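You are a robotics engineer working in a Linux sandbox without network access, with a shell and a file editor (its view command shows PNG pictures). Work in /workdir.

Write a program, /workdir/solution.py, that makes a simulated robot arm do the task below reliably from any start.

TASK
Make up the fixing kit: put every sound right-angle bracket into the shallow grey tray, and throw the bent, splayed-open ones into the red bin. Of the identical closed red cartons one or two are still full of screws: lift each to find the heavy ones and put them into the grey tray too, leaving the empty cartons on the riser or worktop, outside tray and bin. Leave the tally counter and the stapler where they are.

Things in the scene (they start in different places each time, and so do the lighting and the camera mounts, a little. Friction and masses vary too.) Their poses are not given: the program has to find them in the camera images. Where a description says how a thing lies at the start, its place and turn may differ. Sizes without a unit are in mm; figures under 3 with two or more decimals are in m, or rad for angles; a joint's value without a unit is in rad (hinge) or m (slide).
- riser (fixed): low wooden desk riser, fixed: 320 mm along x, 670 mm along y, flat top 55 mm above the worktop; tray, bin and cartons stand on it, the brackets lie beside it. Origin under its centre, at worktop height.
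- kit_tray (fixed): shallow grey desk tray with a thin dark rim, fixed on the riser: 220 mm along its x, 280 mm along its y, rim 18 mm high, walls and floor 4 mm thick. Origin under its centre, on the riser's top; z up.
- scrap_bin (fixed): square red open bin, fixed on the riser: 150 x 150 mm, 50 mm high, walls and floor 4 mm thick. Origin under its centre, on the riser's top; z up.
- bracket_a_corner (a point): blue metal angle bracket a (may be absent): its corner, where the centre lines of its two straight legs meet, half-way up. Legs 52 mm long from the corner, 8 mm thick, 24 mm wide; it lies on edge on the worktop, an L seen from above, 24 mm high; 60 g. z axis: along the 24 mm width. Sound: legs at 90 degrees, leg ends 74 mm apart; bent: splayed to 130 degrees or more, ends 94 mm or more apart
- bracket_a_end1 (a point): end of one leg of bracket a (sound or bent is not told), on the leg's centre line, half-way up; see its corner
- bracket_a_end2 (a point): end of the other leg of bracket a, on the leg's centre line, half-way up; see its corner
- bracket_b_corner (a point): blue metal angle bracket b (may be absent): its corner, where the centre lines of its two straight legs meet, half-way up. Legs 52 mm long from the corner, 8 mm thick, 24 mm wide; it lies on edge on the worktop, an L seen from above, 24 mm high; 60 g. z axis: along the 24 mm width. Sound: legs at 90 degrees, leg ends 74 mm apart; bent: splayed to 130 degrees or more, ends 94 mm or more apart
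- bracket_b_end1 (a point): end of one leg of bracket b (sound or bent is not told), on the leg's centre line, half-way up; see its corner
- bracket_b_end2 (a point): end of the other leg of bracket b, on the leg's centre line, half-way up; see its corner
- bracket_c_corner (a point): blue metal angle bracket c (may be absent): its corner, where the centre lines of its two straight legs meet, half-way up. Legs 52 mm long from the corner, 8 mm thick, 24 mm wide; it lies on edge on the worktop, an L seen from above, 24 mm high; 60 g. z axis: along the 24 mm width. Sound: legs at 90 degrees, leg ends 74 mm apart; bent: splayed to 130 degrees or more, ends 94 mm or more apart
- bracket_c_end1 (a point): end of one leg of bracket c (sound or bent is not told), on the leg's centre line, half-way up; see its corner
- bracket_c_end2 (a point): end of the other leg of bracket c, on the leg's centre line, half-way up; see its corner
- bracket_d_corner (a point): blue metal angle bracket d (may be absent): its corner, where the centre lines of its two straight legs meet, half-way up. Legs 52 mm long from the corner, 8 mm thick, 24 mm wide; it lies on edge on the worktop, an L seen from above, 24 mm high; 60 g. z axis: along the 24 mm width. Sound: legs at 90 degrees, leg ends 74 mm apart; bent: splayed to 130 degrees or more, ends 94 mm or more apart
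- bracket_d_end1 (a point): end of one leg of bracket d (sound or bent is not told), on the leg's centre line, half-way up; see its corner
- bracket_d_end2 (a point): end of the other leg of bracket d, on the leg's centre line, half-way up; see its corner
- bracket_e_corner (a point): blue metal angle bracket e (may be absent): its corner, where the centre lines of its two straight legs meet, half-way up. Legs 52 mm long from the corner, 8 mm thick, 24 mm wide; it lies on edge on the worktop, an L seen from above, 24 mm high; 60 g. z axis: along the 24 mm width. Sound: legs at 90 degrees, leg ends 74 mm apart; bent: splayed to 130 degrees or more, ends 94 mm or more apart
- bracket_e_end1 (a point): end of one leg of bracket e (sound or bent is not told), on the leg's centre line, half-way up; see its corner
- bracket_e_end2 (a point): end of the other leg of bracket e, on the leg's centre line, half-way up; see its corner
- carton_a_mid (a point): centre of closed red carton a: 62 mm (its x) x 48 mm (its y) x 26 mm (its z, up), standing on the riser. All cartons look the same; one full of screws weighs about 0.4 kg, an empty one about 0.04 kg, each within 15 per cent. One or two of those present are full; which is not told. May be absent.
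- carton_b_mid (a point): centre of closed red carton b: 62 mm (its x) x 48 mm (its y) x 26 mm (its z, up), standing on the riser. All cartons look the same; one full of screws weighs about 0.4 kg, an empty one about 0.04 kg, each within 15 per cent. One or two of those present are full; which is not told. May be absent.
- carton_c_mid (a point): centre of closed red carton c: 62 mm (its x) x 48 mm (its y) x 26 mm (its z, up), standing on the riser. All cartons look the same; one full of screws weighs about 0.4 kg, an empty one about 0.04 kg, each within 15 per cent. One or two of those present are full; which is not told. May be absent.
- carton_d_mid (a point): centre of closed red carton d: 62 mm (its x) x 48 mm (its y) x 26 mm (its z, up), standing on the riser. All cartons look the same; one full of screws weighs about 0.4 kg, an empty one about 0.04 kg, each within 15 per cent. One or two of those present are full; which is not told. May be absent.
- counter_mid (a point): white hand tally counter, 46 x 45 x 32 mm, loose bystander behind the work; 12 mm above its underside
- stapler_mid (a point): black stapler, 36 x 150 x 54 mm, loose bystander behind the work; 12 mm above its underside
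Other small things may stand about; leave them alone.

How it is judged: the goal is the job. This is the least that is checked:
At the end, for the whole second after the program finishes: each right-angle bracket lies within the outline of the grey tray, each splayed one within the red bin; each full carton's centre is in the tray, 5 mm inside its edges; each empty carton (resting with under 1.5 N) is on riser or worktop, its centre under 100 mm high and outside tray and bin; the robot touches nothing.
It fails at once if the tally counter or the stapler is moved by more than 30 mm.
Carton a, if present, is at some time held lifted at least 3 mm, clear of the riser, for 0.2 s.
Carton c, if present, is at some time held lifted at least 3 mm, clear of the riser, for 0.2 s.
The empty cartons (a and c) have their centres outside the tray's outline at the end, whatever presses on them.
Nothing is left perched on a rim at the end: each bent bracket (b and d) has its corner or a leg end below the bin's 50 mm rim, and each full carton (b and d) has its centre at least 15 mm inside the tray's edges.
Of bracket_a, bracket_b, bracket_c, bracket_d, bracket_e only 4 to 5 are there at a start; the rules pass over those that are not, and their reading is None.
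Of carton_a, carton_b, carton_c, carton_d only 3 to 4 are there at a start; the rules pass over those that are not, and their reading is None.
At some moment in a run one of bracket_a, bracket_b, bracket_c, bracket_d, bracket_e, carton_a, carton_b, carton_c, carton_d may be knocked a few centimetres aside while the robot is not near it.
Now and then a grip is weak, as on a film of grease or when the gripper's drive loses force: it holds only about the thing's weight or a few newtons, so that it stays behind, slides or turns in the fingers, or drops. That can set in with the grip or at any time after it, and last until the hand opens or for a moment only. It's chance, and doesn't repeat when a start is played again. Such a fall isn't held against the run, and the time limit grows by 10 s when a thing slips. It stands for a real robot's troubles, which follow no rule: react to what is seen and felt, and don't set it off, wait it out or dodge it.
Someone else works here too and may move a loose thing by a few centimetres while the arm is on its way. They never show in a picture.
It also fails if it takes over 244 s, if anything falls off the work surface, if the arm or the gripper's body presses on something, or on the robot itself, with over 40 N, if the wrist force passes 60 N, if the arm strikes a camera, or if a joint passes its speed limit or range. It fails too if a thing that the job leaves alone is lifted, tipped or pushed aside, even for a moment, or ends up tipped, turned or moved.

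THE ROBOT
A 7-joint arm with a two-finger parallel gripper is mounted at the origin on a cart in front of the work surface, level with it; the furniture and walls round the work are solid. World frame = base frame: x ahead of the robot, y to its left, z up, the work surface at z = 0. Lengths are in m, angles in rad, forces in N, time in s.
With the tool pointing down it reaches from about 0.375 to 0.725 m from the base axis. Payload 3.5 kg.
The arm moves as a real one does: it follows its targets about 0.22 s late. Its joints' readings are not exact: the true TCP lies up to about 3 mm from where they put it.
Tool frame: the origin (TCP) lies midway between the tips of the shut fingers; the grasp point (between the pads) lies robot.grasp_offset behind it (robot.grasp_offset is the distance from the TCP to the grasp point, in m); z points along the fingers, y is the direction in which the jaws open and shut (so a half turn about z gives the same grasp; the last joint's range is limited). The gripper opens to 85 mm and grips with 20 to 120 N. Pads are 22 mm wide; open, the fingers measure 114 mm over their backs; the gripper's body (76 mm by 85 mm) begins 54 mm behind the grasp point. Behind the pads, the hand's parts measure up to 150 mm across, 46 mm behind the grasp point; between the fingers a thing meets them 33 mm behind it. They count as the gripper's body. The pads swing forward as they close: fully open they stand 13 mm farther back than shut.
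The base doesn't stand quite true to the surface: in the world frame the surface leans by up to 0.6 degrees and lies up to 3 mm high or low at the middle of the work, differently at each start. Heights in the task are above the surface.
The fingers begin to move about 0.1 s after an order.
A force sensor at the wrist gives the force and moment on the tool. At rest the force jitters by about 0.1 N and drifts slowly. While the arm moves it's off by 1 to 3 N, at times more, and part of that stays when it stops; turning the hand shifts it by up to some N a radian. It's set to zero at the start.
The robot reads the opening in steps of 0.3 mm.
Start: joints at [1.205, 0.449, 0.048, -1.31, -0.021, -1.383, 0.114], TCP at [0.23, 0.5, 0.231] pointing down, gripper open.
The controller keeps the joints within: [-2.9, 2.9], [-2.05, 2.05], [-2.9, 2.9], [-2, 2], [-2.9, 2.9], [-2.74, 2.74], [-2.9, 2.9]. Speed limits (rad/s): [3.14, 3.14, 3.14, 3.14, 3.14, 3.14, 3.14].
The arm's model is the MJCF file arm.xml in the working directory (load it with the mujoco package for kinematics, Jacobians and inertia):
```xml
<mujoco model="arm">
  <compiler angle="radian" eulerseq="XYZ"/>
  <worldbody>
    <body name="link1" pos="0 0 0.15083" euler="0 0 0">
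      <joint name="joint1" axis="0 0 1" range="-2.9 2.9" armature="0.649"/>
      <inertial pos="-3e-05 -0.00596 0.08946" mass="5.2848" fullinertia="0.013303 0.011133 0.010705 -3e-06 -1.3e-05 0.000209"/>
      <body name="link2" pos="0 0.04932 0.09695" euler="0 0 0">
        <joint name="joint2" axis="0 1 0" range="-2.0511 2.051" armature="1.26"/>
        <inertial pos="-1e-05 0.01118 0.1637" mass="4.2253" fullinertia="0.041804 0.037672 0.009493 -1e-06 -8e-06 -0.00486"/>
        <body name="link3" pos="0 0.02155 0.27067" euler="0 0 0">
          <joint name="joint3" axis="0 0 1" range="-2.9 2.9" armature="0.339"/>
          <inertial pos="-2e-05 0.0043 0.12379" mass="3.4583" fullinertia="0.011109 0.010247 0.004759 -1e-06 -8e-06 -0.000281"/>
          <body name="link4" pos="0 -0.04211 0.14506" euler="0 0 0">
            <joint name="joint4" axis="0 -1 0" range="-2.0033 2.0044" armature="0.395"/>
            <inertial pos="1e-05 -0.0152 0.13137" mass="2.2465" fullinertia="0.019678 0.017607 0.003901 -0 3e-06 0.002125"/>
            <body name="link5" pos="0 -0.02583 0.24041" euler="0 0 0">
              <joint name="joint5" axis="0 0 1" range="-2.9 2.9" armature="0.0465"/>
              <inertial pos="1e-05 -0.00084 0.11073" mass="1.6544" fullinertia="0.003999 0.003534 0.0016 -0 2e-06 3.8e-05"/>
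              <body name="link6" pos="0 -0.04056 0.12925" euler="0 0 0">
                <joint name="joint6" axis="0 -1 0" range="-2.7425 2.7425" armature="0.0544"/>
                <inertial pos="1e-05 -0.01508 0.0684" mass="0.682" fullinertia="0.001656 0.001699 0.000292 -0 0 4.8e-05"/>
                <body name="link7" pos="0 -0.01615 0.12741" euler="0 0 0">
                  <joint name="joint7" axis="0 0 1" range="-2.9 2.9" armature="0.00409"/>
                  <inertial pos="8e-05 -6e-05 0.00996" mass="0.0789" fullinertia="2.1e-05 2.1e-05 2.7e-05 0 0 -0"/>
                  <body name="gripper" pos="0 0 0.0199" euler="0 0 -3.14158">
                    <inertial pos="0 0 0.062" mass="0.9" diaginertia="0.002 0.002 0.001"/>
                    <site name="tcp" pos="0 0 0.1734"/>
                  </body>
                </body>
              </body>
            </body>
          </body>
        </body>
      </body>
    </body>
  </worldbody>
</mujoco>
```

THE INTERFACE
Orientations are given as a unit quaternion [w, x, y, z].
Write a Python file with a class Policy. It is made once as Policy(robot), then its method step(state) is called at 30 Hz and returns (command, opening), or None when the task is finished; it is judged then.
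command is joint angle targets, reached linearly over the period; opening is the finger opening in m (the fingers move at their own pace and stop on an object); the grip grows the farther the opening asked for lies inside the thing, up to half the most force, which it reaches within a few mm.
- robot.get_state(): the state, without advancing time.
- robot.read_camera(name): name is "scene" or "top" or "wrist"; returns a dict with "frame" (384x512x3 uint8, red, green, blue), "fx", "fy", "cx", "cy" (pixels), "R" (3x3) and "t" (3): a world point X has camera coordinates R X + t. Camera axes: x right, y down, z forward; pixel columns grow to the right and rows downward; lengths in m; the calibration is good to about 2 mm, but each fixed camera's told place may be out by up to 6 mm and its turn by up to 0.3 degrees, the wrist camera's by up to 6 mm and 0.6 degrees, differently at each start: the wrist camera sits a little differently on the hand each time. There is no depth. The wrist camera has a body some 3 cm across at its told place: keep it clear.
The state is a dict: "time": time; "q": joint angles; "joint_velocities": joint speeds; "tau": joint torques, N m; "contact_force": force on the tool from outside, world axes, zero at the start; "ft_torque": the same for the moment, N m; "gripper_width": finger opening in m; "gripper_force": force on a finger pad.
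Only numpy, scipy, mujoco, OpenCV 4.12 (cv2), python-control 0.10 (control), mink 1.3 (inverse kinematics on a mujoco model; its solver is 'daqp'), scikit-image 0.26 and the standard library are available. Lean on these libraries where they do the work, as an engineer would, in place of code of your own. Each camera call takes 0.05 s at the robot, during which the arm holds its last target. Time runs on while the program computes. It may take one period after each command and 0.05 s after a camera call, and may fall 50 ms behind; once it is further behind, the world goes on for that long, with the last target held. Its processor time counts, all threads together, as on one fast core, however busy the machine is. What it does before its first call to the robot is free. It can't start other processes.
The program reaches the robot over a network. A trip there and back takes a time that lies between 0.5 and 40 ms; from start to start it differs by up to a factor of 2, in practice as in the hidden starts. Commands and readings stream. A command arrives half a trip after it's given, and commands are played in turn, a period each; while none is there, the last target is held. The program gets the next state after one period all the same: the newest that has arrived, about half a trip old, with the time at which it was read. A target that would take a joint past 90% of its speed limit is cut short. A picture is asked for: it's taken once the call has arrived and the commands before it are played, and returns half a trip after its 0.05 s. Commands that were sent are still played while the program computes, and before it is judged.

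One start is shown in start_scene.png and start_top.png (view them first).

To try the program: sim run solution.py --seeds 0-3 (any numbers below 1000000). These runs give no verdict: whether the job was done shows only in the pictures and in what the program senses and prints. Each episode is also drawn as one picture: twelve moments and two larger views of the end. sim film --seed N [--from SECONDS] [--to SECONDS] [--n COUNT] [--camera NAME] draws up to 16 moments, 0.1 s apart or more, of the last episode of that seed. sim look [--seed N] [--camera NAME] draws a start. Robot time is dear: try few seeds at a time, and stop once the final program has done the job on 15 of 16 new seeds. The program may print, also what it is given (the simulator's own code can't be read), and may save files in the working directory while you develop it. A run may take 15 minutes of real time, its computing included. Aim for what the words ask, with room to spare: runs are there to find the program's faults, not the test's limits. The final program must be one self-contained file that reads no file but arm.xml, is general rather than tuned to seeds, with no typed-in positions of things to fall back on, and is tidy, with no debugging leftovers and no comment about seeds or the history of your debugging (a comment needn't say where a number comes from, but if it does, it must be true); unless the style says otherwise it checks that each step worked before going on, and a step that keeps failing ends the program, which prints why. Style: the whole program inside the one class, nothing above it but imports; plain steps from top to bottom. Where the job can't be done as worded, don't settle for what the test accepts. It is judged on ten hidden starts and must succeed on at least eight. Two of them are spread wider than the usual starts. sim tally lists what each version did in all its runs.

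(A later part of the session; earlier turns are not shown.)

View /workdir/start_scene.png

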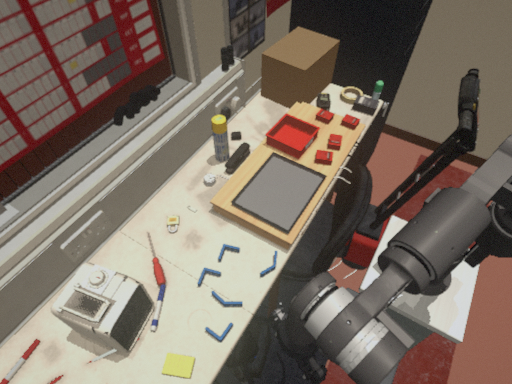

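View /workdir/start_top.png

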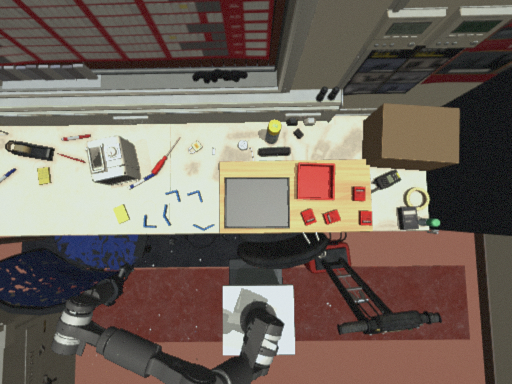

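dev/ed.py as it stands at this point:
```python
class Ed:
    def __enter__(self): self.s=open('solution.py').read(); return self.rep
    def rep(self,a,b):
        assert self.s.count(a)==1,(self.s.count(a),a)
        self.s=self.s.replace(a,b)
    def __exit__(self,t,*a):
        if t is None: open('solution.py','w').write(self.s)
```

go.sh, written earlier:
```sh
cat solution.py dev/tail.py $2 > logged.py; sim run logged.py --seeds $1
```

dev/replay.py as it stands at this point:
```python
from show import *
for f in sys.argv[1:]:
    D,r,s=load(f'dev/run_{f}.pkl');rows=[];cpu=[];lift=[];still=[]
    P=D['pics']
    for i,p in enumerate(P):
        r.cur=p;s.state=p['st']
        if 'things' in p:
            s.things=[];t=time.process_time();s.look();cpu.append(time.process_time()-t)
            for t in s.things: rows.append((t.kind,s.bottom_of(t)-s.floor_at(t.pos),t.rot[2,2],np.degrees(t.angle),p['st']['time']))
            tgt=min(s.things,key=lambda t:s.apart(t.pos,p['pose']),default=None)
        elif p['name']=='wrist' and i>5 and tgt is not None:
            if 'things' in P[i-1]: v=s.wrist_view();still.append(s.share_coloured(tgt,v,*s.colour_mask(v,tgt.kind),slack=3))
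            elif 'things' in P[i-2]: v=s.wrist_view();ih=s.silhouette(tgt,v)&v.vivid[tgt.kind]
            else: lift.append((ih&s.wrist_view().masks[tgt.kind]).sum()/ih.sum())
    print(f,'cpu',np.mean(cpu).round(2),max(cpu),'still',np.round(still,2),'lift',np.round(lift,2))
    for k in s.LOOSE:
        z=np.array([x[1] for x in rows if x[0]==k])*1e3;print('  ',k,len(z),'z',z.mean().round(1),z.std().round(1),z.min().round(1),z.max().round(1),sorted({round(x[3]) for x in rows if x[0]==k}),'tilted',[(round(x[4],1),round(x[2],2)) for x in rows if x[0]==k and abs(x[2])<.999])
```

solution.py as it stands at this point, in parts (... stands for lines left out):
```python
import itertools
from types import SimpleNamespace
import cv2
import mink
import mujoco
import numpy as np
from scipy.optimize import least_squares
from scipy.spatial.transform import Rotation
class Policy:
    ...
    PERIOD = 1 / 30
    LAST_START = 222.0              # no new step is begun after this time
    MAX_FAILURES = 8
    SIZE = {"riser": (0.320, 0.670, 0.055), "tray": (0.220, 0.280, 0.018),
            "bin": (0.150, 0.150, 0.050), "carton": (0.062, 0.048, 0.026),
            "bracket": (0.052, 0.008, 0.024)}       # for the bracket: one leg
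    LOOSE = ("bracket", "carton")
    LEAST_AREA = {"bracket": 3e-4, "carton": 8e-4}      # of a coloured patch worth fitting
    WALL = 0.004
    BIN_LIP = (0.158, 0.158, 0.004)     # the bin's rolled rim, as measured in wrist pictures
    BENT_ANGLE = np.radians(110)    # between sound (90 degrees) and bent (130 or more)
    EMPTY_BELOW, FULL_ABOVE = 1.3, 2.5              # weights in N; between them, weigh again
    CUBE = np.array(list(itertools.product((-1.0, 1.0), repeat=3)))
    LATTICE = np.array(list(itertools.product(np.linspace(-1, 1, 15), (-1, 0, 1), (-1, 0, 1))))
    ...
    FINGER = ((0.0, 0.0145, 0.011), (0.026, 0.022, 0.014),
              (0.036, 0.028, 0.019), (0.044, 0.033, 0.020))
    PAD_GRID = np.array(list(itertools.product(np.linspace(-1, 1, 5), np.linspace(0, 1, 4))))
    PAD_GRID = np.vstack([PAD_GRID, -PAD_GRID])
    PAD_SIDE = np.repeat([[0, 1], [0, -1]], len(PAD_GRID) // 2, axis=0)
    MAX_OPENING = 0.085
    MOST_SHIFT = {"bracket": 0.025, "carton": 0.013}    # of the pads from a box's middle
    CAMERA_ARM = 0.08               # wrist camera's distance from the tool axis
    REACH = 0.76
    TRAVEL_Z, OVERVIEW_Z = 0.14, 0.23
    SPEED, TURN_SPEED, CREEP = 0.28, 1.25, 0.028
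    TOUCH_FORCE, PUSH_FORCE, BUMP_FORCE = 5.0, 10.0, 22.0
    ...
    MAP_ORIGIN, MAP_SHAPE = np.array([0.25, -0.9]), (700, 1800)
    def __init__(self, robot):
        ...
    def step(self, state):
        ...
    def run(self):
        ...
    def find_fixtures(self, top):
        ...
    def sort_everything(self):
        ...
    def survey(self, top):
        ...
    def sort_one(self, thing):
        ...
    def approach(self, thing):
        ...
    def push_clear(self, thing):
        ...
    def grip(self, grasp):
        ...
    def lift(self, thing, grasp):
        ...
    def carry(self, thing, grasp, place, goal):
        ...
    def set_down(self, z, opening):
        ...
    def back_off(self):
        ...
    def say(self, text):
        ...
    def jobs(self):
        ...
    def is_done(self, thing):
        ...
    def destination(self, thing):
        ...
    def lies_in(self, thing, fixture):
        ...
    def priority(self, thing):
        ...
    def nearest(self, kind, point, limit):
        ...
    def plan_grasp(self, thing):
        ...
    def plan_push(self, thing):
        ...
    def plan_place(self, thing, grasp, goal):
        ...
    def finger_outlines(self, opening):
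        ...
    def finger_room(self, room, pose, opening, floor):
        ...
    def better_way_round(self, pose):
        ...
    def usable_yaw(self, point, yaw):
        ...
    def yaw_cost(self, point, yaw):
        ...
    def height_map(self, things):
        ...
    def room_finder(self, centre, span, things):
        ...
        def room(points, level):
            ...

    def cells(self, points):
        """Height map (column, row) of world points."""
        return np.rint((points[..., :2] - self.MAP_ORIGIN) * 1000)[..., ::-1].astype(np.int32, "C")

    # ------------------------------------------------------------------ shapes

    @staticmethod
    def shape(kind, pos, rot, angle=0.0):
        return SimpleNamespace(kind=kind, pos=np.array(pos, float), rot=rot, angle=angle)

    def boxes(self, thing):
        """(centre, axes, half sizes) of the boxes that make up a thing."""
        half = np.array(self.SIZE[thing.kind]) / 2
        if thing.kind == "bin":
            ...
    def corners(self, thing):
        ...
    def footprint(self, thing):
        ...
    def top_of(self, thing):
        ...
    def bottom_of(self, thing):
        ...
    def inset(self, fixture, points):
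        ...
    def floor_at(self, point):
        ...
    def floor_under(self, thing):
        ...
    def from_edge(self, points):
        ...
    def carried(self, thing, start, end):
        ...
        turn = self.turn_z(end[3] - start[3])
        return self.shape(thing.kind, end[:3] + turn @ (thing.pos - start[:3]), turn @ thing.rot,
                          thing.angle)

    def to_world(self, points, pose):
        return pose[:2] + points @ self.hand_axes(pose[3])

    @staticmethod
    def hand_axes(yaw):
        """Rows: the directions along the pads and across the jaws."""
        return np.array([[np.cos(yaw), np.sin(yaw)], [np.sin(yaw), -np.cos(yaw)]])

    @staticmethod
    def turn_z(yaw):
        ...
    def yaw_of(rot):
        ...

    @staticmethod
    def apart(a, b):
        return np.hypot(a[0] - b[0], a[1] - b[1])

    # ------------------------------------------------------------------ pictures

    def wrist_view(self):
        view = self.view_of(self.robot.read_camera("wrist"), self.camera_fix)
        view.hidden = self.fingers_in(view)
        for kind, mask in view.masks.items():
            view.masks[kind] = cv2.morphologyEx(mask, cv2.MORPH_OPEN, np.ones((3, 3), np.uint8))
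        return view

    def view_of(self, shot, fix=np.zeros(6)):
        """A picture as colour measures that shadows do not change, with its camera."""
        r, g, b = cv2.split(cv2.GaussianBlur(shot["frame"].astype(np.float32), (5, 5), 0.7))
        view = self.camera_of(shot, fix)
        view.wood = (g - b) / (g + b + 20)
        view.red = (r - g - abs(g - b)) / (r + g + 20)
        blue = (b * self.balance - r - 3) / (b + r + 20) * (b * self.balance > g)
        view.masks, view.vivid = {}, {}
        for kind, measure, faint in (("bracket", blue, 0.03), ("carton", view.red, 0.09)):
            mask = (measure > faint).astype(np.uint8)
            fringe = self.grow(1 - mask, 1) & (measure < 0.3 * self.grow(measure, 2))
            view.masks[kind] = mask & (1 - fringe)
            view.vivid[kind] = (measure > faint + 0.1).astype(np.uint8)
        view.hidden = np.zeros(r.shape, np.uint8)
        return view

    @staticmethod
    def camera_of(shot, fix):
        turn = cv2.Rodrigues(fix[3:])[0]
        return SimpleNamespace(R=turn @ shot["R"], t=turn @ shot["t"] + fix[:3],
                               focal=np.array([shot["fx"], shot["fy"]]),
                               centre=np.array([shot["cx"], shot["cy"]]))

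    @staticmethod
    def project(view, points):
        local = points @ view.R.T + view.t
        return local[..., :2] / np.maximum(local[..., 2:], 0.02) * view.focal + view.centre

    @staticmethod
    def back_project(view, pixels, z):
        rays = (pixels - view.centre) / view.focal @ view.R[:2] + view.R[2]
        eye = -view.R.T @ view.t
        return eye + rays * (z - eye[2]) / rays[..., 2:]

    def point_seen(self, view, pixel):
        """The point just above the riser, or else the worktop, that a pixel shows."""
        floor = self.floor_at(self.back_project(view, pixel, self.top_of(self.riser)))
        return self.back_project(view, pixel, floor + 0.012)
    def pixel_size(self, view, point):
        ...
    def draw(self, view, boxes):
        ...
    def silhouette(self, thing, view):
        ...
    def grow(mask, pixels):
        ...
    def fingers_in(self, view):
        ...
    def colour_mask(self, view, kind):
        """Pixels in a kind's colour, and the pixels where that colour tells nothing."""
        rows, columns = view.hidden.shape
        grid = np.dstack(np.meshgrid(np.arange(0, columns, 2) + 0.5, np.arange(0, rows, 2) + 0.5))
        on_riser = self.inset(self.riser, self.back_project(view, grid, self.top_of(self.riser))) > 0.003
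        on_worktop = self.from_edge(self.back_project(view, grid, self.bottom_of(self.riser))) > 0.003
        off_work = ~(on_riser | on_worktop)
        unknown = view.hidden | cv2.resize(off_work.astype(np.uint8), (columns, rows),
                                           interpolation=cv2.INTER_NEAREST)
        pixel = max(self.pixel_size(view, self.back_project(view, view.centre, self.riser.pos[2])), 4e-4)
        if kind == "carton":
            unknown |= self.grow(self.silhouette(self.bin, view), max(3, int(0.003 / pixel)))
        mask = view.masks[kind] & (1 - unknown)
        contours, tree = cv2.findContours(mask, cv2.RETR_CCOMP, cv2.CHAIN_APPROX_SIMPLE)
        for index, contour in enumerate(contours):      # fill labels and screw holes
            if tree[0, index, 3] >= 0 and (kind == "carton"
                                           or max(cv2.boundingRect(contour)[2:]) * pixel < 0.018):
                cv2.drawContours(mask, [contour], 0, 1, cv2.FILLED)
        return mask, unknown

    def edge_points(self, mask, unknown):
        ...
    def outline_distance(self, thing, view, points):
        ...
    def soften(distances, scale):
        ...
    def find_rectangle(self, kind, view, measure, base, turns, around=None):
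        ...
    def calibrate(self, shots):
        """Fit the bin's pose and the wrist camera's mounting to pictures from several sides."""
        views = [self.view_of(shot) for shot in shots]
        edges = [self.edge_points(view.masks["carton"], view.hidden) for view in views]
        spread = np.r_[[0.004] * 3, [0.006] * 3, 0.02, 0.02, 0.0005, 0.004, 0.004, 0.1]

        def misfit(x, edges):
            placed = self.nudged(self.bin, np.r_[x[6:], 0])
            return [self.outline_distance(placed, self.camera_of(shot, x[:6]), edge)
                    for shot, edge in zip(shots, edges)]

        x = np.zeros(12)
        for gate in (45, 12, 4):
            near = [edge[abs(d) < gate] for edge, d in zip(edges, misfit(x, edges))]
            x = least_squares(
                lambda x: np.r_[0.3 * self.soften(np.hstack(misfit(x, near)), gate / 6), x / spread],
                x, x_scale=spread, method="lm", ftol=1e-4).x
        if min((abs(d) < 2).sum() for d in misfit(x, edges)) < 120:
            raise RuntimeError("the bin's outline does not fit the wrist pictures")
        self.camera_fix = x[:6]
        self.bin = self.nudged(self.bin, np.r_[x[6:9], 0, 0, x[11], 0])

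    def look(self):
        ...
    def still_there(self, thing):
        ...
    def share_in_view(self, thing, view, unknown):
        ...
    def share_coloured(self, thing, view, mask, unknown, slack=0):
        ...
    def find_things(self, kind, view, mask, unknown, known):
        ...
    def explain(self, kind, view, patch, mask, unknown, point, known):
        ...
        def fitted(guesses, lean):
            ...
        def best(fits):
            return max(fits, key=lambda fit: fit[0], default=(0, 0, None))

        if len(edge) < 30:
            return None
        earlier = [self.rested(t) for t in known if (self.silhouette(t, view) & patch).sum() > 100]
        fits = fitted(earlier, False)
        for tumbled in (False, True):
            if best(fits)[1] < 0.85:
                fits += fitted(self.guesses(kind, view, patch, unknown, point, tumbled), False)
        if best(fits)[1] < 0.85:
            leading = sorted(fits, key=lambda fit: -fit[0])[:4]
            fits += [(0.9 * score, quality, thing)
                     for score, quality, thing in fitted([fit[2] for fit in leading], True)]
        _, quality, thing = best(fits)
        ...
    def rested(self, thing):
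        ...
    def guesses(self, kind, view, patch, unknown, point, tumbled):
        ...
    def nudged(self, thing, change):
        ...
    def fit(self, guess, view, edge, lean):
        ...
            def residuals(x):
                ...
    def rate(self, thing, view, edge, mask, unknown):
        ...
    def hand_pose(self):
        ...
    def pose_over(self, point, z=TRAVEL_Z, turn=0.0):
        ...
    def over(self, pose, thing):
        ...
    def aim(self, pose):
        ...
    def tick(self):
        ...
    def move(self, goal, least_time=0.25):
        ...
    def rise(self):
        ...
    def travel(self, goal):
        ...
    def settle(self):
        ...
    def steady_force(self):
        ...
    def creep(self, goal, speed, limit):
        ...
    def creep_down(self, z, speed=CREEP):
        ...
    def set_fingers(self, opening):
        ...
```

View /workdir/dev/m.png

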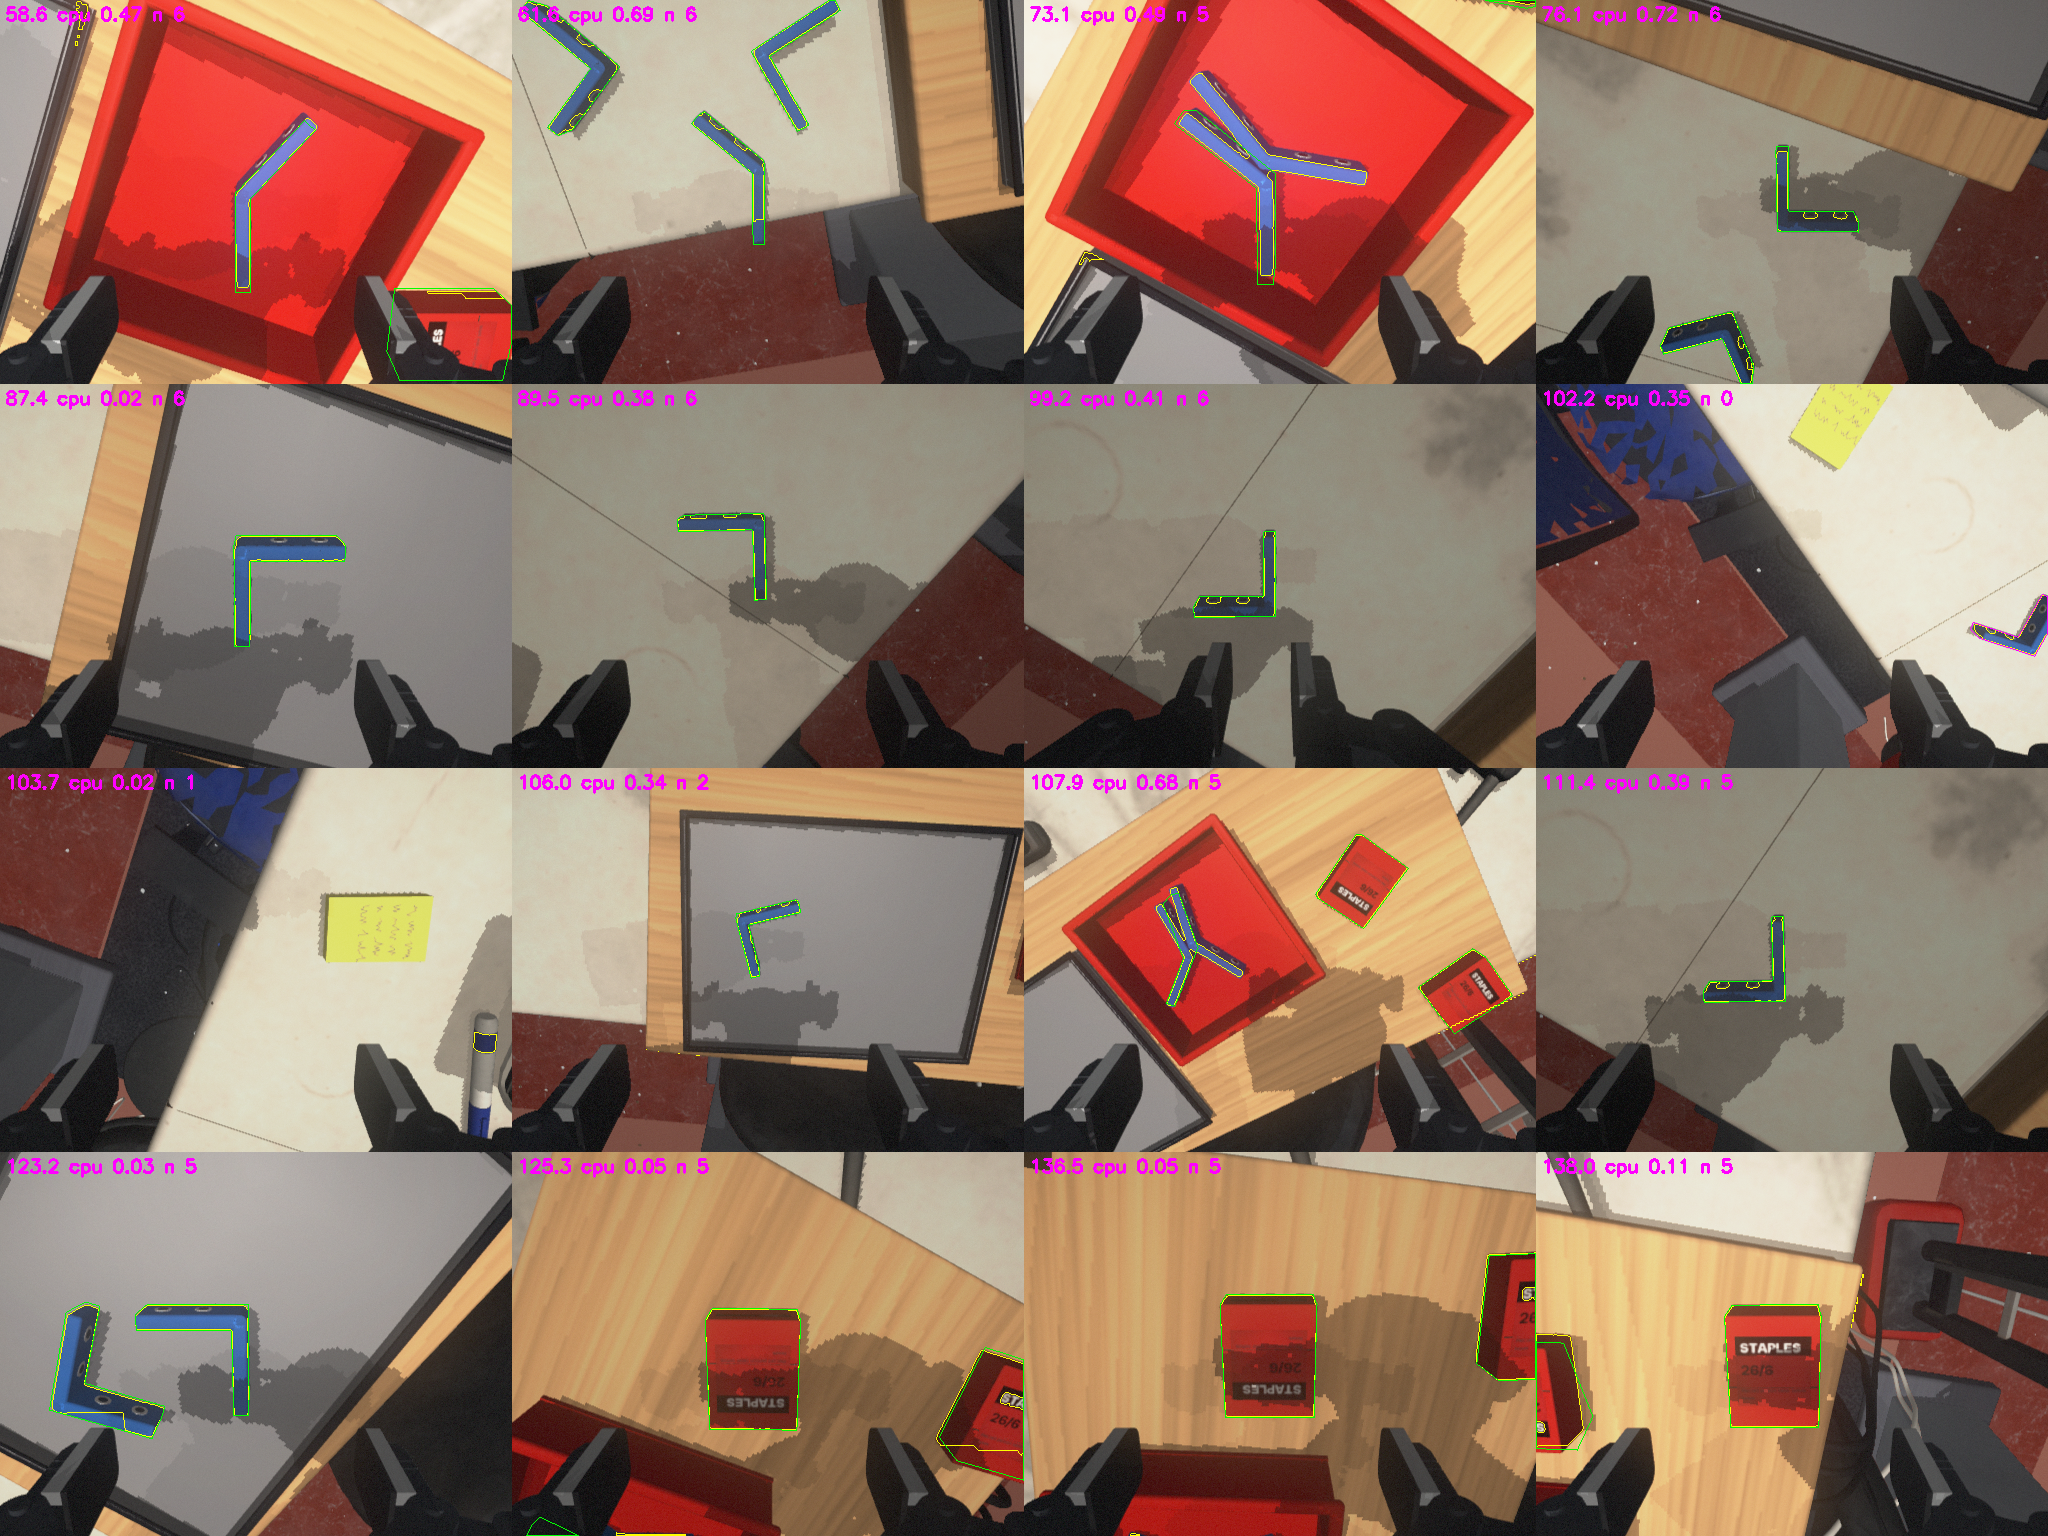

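```bash
cd /workdir; cat > dev/e3.py <<'E'
from ed import Ed
def between(a,b):
    s=open('solution.py').read(); i=s.index(a); return s[i:s.index(b,i)]
with Ed() as rep:
    rep(between('    def wrist_view(','    @staticmethod\n    def camera_of'),'''    def wrist_view(self):
        shot = self.robot.read_camera("wrist")
        view = self.sharpened(self.view_of(shot, self.camera_fix), shot)
        view.hidden = self.fingers_in(view)
        return view

    def view_of(self, shot, fix=np.zeros(6)):
        """A picture as colour measures that shadows do not change, with its camera."""
        r, g, b = cv2.split(cv2.GaussianBlur(shot["frame"].astype(np.float32), (5, 5), 0.7))
        view = self.camera_of(shot, fix)
        view.wood = (g - b) / (g + b + 20)
        view.red = (r - g - abs(g - b)) / (r + g + 20)
        b = b * self.balance
        purple = (b - g - 5) / (b + g + 20) - 0.05          # blue metal mirroring the red bin
        blue = np.maximum((b - r - 3) / (b + r + 20) * (b > g), purple)
        view.masks, view.vivid = {}, {}
        for kind, measure, faint in (("bracket", blue, 0.025), ("carton", view.red, 0.09)):
            view.masks[kind] = (measure > faint).astype(np.uint8)
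            view.vivid[kind] = (measure > faint + 0.1).astype(np.uint8)
        view.hidden = np.zeros(r.shape, np.uint8)
        return view

    def sharpened(self, view, shot):
        """Clear the masks of specks, and give each edge pixel to the side it looks more like."""
        frame = shot["frame"].astype(np.float32)
        for kind, mask in view.masks.items():
            mask = self.grow(1 - self.grow(1 - mask, 1), 1)
            inside, outside = 1 - self.grow(1 - mask, 1), 1 - self.grow(mask, 2)
            band = (inside | outside) == 0
            unlike = []
            for side in (inside.astype(np.float32), outside.astype(np.float32)):
                colour = cv2.blur(frame * side[..., None], (7, 7))[band]
                weight = cv2.blur(side, (7, 7))[band][:, None]
                unlike.append(np.linalg.norm(frame[band] - colour / np.maximum(weight, 1e-6), axis=1)
                              + 1e3 * (weight[:, 0] < 1e-3))
            mask[band] = unlike[0] < unlike[1]
            view.masks[kind] = 1 - self.grow(1 - self.grow(mask, 2), 2)
        return view

''')
    rep('views = [self.view_of(shot) for','views = [self.sharpened(self.view_of(shot), shot) for')
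    rep('''            fits += [(0.9 * score, quality, thing)
                     for score, quality, thing in fitted([fit[2] for fit in leading], True)]
''','''            fits += [(0.85 * score, quality, thing)
                     for score, quality, thing in fitted([fit[2] for fit in leading], True)
                     if abs(thing.rot[2]).max() < 0.992 or abs(thing.rot[2, 2]) < 0.5]
''')
E
python dev/e3.py; sed -i 's/round(x\[2\],2))/round(float(x[2]),2))/' dev/replay.py; python dev/replay.py 46962 78952 15409 67751 90042; python dev/show.py dev/run_78952.pkl 19 110 redo
```

View /workdir/dev/m.png

```text
46962 cpu 0.19 0.4794021730000002 still [1.   1.   1.   0.99 1.   1.   1.  ] lift [1.   0.99 0.99 1.   1.   1.   1.  ]
   bracket 17 z -2.6 1.2 -4.7 -0.8 [89, 90, 91, 130] tilted []
   carton 15 z -1.6 0.7 -2.7 -0.4 [0] tilted []
78952 cpu 0.25 0.7112328990000005 still [1.   1.   0.99 0.99 1.   0.99 0.99 1.   1.  ] lift [1.   1.   1.   1.   1.   0.99 0.91 1.   1.  ]
   bracket 33 z -1.4 1.7 -5.3 1.3 [88, 89, 90, 91, 92, 130, 131, 137, 138, 140] tilted []
   carton 11 z 0.9 0.5 -0.2 1.7 [0] tilted []
15409 cpu 0.25 0.4516127809999997 still [1. 1. 1. 1. 1. 1. 1. 1.] lift [0.99 0.98 1.   0.98 1.   0.99 1.  ]
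   bracket 23 z -2.3 1.0 -4.8 -1.1 [90, 91, 129, 130] tilted []
   carton 13 z -1.1 0.5 -2.2 -0.1 [0] tilted []
67751 cpu 0.25 0.5215437909999991 still [1.   1.   0.96 0.97 1.   1.   1.   1.   1.   1.   1.   1.   1.   1.
 1.  ] lift [1.   1.   0.99 0.99 0.99 1.   1.   0.99 1.  ]
   bracket 32 z 0.4 1.1 -1.7 2.6 [89, 90, 91, 130, 138, 139] tilted []
   carton 11 z -0.9 1.4 -3.0 1.1 [0] tilted []
90042 cpu 0.26 0.680304446000001 still [1. 1. 1. 1. 1. 1. 1. 1. 1. 1. 1. 1.] lift [0.99 0.99 0.99 0.94 0.99 1.   0.99 0.99 0.99 0.99 1.   0.99]
   bracket 26 z -2.1 1.2 -6.0 -0.0 [89, 90, 91, 92, 120, 128, 130, 131, 138, 139] tilted [(88.7, 0.0), (184.1, 0.0)]
   carton 18 z 0.2 1.2 -2.2 2.0 [0] tilted []
```

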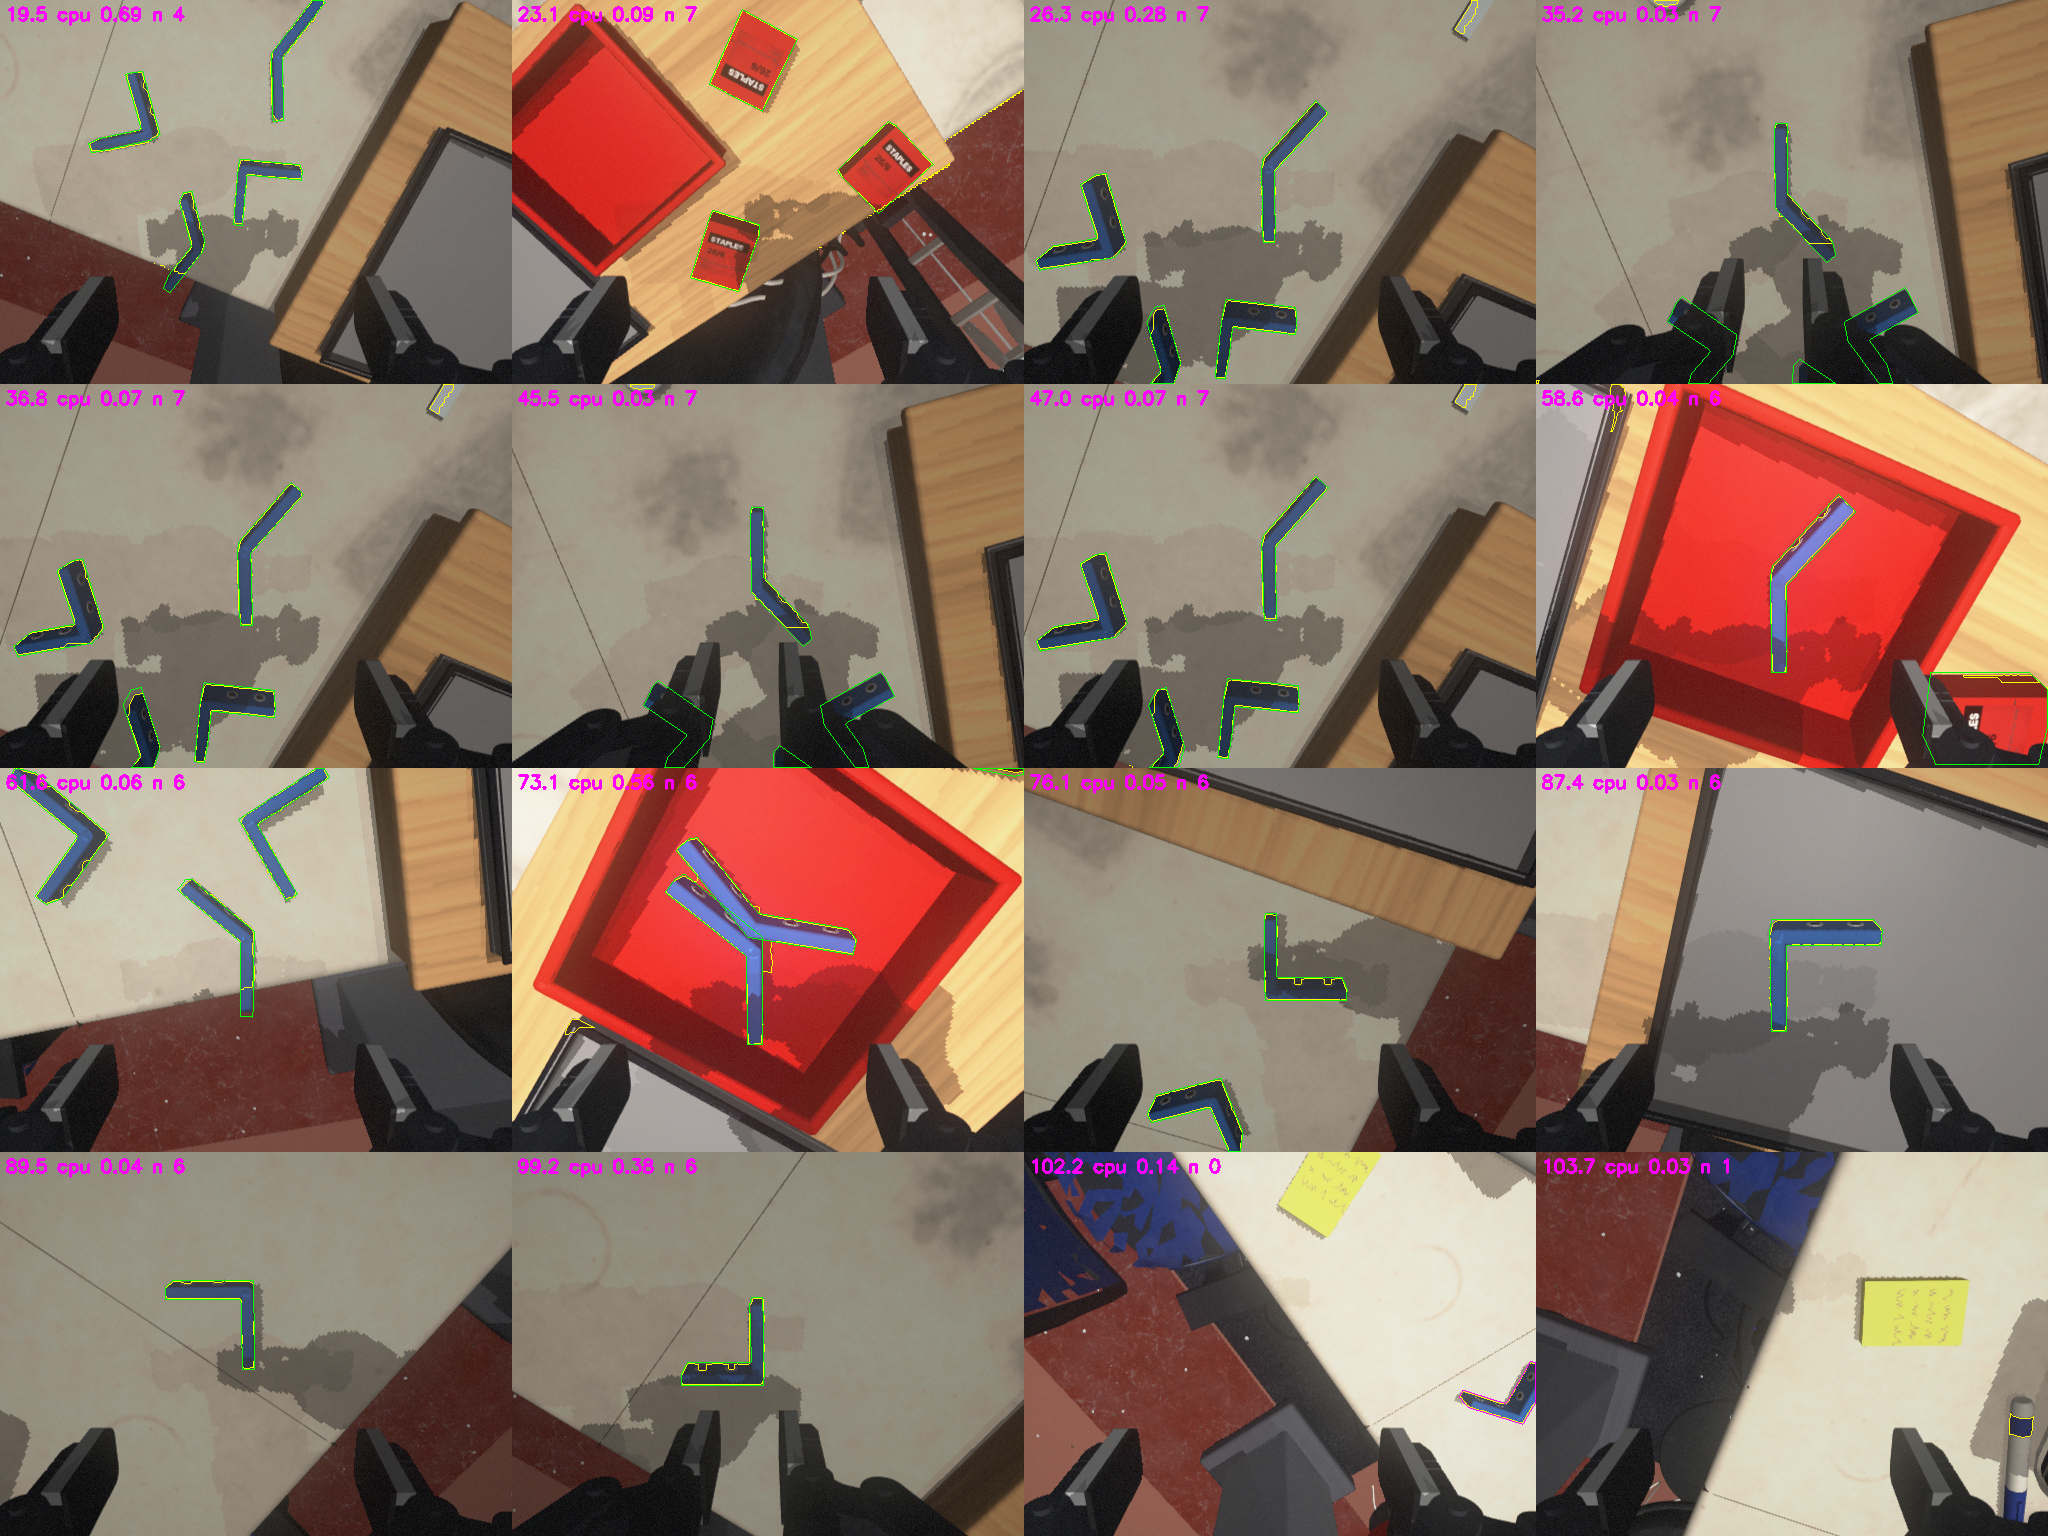

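```bash
cd /workdir; python - <<'E'
import sys; sys.path.insert(0,'dev')
from ed import Ed
with Ed() as rep:
    rep('self.top_of(self.riser))) > 0.003','self.top_of(self.riser))) > 0.006')
    rep('self.bottom_of(self.riser))) > 0.003','self.bottom_of(self.riser))) > 0.008')
E
bash dev/go.sh 30-33
```

```text
seed 30: ran (134.13 s, 4.08 s of it while the program computed)
  peaks (forces smoothed over 0.04 s; joint_speed as a share of its limit): {'wrist_N': 22.25, 'joint_speed': 0.78}
  printed:
      18.7 s  survey: 8 things, 8 to handle
       grasp bracket [0.4438 0.4613 0.0086] 91 up 1.0 open 0.032 room 0.0110 width 0.0066 force 61.6
      33.0 s  bracket put down: tray
      40.0 s  carton weighs 0.77 N
       grasp carton [ 0.4575 -0.3236  0.0675] 0 up 1.0 open 0.078 room 0.0072 width 0.0602 force 64.6
      45.5 s  carton put down: riser
      51.9 s  carton weighs 0.36 N
       grasp carton [ 0.4644 -0.2253  0.0675] 0 up 1.0 open 0.072 room 0.0116 width 0.0464 force 61.4
      57.6 s  carton put down: riser
       grasp bracket [0.5082 0.2389 0.0107] 130 up 1.0 open 0.032 room 0.0108 width 0.0063 force 61.9
      71.2 s  bracket put down: bin
      77.8 s  carton weighs 4.12 N
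       grasp carton [ 0.5771 -0.4011  0.0688] 0 up 1.0 open 0.078 room 0.0080 width 0.0602 force 65.5
      84.2 s  carton put down: tray
       grasp bracket [0.6181 0.267  0.01  ] 90 up 1.0 open 0.032 room 0.0112 width 0.0066 force 61.4
      97.5 s  bracket put down: tray
       grasp bracket [0.5141 0.3585 0.0099] 90 up 1.0 open 0.032 room 0.0110 width 0.0066 force 61.9
     111.1 s  bracket put down: tray
     118.6 s  carton weighs 4.60 N
       grasp carton [ 0.472  -0.4443  0.07  ] 0 up 1.0 open 0.072 room 0.0116 width 0.0464 force 62.1
     124.9 s  carton put down: tray
     132.5 s  survey: 8 things, 0 to handle
     132.5 s  done: bracket at bin, bracket at tray, bracket at tray, bracket at tray, carton at riser, carton at riser, carton at tray, carton at tray
    dev/run_09144.pkl fix [-0.0003  0.0034  0.0049  0.0027 -0.0042 -0.0014] bal 0.966 dz 0.0014
seed 31: stopped at 65.85 s: the force at the wrist passed 60 N (65.85 s, 3.6 s of it while the program computed)
  peaks (forces smoothed over 0.04 s; joint_speed as a share of its limit): {'wrist_N': 63.83, 'joint_speed': 0.8}; upsets: ['bracket_a was moved 18 mm at 17.7 s', 'carton_c knocked at 31.9 s']
  printed:
      16.4 s  survey: 9 things, 9 to handle
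       grasp bracket [0.44   0.3256 0.0112] 91 up 1.0 open 0.032 room 0.0094 width 0.0066 force 60.9
      31.0 s  bracket put down: tray
       grasp bracket [0.4449 0.2207 0.0143] 90 up 1.0 open 0.032 room 0.0110 width 0.0063 force 61.9
      44.1 s  bracket put down: tray
      51.4 s  carton weighs 4.24 N
       grasp carton [ 0.4577 -0.41    0.066 ] 0 up 1.0 open 0.072 room 0.0116 width 0.0457 force 61.9
      58.0 s  carton put down: tray
seed 32: ran (126.88 s, 3.25 s of it while the program computed)
  peaks (forces smoothed over 0.04 s; joint_speed as a share of its limit): {'wrist_N': 26.25, 'joint_speed': 0.71}; upsets: ['carton_c knocked at 20.7 s']
  printed:
      17.1 s  survey: 7 things, 7 to handle
       grasp bracket [0.4327 0.2884 0.0134] 138 up 1.0 open 0.032 room 0.0110 width 0.0066 force 61.4
      30.7 s  bracket put down: bin
      37.3 s  carton weighs 4.55 N
       grasp carton [ 0.434  -0.2137  0.0696] 0 up 1.0 open 0.072 room 0.0114 width 0.0464 force 62.0
      43.0 s  carton put down: tray
      52.5 s  survey: 7 things, 5 to handle
      58.9 s  carton weighs 0.55 N
       grasp carton [ 0.4222 -0.3045  0.0698] 0 up 1.0 open 0.072 room 0.0116 width 0.0464 force 61.4
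      64.6 s  carton put down: riser
       grasp bracket [0.4559 0.4028 0.0127] 89 up 1.0 open 0.032 room 0.0116 width 0.0066 force 61.3
      78.4 s  bracket put down: tray
       grasp bracket [0.5804 0.231  0.0133] 130 up 1.0 open 0.032 room 0.0110 width 0.0066 force 61.3
      91.9 s  bracket put down: bin
      98.5 s  carton weighs 3.76 N
       grasp carton [ 0.528  -0.4513  0.0695] 0 up 1.0 open 0.072 room 0.0114 width 0.0461 force 61.8
     105.2 s  carton put down: tray
       grasp bracket [0.5501 0.4156 0.013 ] 90 up 1.0 open 0.032 room 0.0110 width 0.0066 force 61.3
     118.3 s  bracket put down: tray
     125.3 s  survey: 7 things, 0 to handle
     125.3 s  done: bracket at bin, bracket at bin, bracket at tray, bracket at tray, carton at riser, carton at tray, carton at tray
    dev/run_58133.pkl fix [-0.0013  0.0009 -0.0008 -0.0011 -0.0022 -0.0005] bal 0.961 dz 0.0025
seed 33: ran (162.04 s, 5.4 s of it while the program computed)
  peaks (forces smoothed over 0.04 s; joint_speed as a share of its limit): {'wrist_N': 27.3, 'joint_speed': 0.83}; upsets: ['bracket_a was moved 18 mm at 35.1 s', 'bracket_a knocked at 51.1 s']
  printed:
      18.9 s  survey: 9 things, 9 to handle
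      27.5 s  carton weighs 4.70 N
       grasp carton [ 0.441  -0.3297  0.069 ] 0 up 1.0 open 0.072 room 0.0116 width 0.0464 force 62.1
      33.8 s  carton put down: tray
       grasp bracket [0.4447 0.3745 0.0116] 139 up 1.0 open 0.032 room 0.0094 width 0.0066 force 61.7
      48.3 s  bracket put down: bin
      57.5 s  survey: 9 things, 7 to handle
      64.0 s  carton weighs 0.57 N
       grasp carton [ 0.4561 -0.437   0.0694] 0 up 1.0 open 0.072 room 0.0112 width 0.0464 force 61.4
      69.0 s  carton put down: riser
      75.9 s  carton weighs 0.53 N
       grasp carton [ 0.4671 -0.2187  0.0682] 0 up 1.0 open 0.078 room 0.0072 width 0.0602 force 64.6
      81.4 s  carton put down: riser
       grasp bracket [0.4982 0.2592 0.0118] 130 up 1.0 open 0.032 room 0.0108 width 0.0066 force 60.4
      95.6 s  bracket put down: bin
     104.1 s  carton weighs 3.69 N
       grasp carton [ 0.5633 -0.4164  0.0682] 0 up 1.0 open 0.072 room 0.0110 width 0.0464 force 62.0
     110.8 s  carton put down: tray
       grasp bracket [0.6524 0.2558 0.0094] 90 up 1.0 open 0.032 room 0.0110 width 0.0066 force 60.5
     124.8 s  bracket put down: tray
       grasp bracket [0.5358 0.2937 0.0094] 90 up 1.0 open 0.032 room 0.0112 width 0.0066 force 60.4
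     138.6 s  bracket put down: tray
       grasp bracket [0.485  0.4677 0.0097] 91 up 1.0 open 0.032 room 0.0110 width 0.0066 force 60.7
     153.4 s  bracket put down: tray
     160.4 s  survey: 9 things, 0 to handle
     160.4 s  done: bracket at bin, bracket at bin, bracket at tray, bracket at tray, bracket at tray, carton at riser, carton at riser, carton at tray, carton at tray
    dev/run_10264.pkl fix [-0.001  -0.0042  0.0011  0.0021  0.0001  0.0003] bal 0.937 dz 0.0007
seed 30 drawn, picture: /workdir/pics/film_12_30.png
seed 31 drawn, picture: /workdir/pics/film_12_31.png
seed 32 drawn, picture: /workdir/pics/film_12_32.png
seed 33 drawn, picture: /workdir/pics/film_12_33.png
4 run
```

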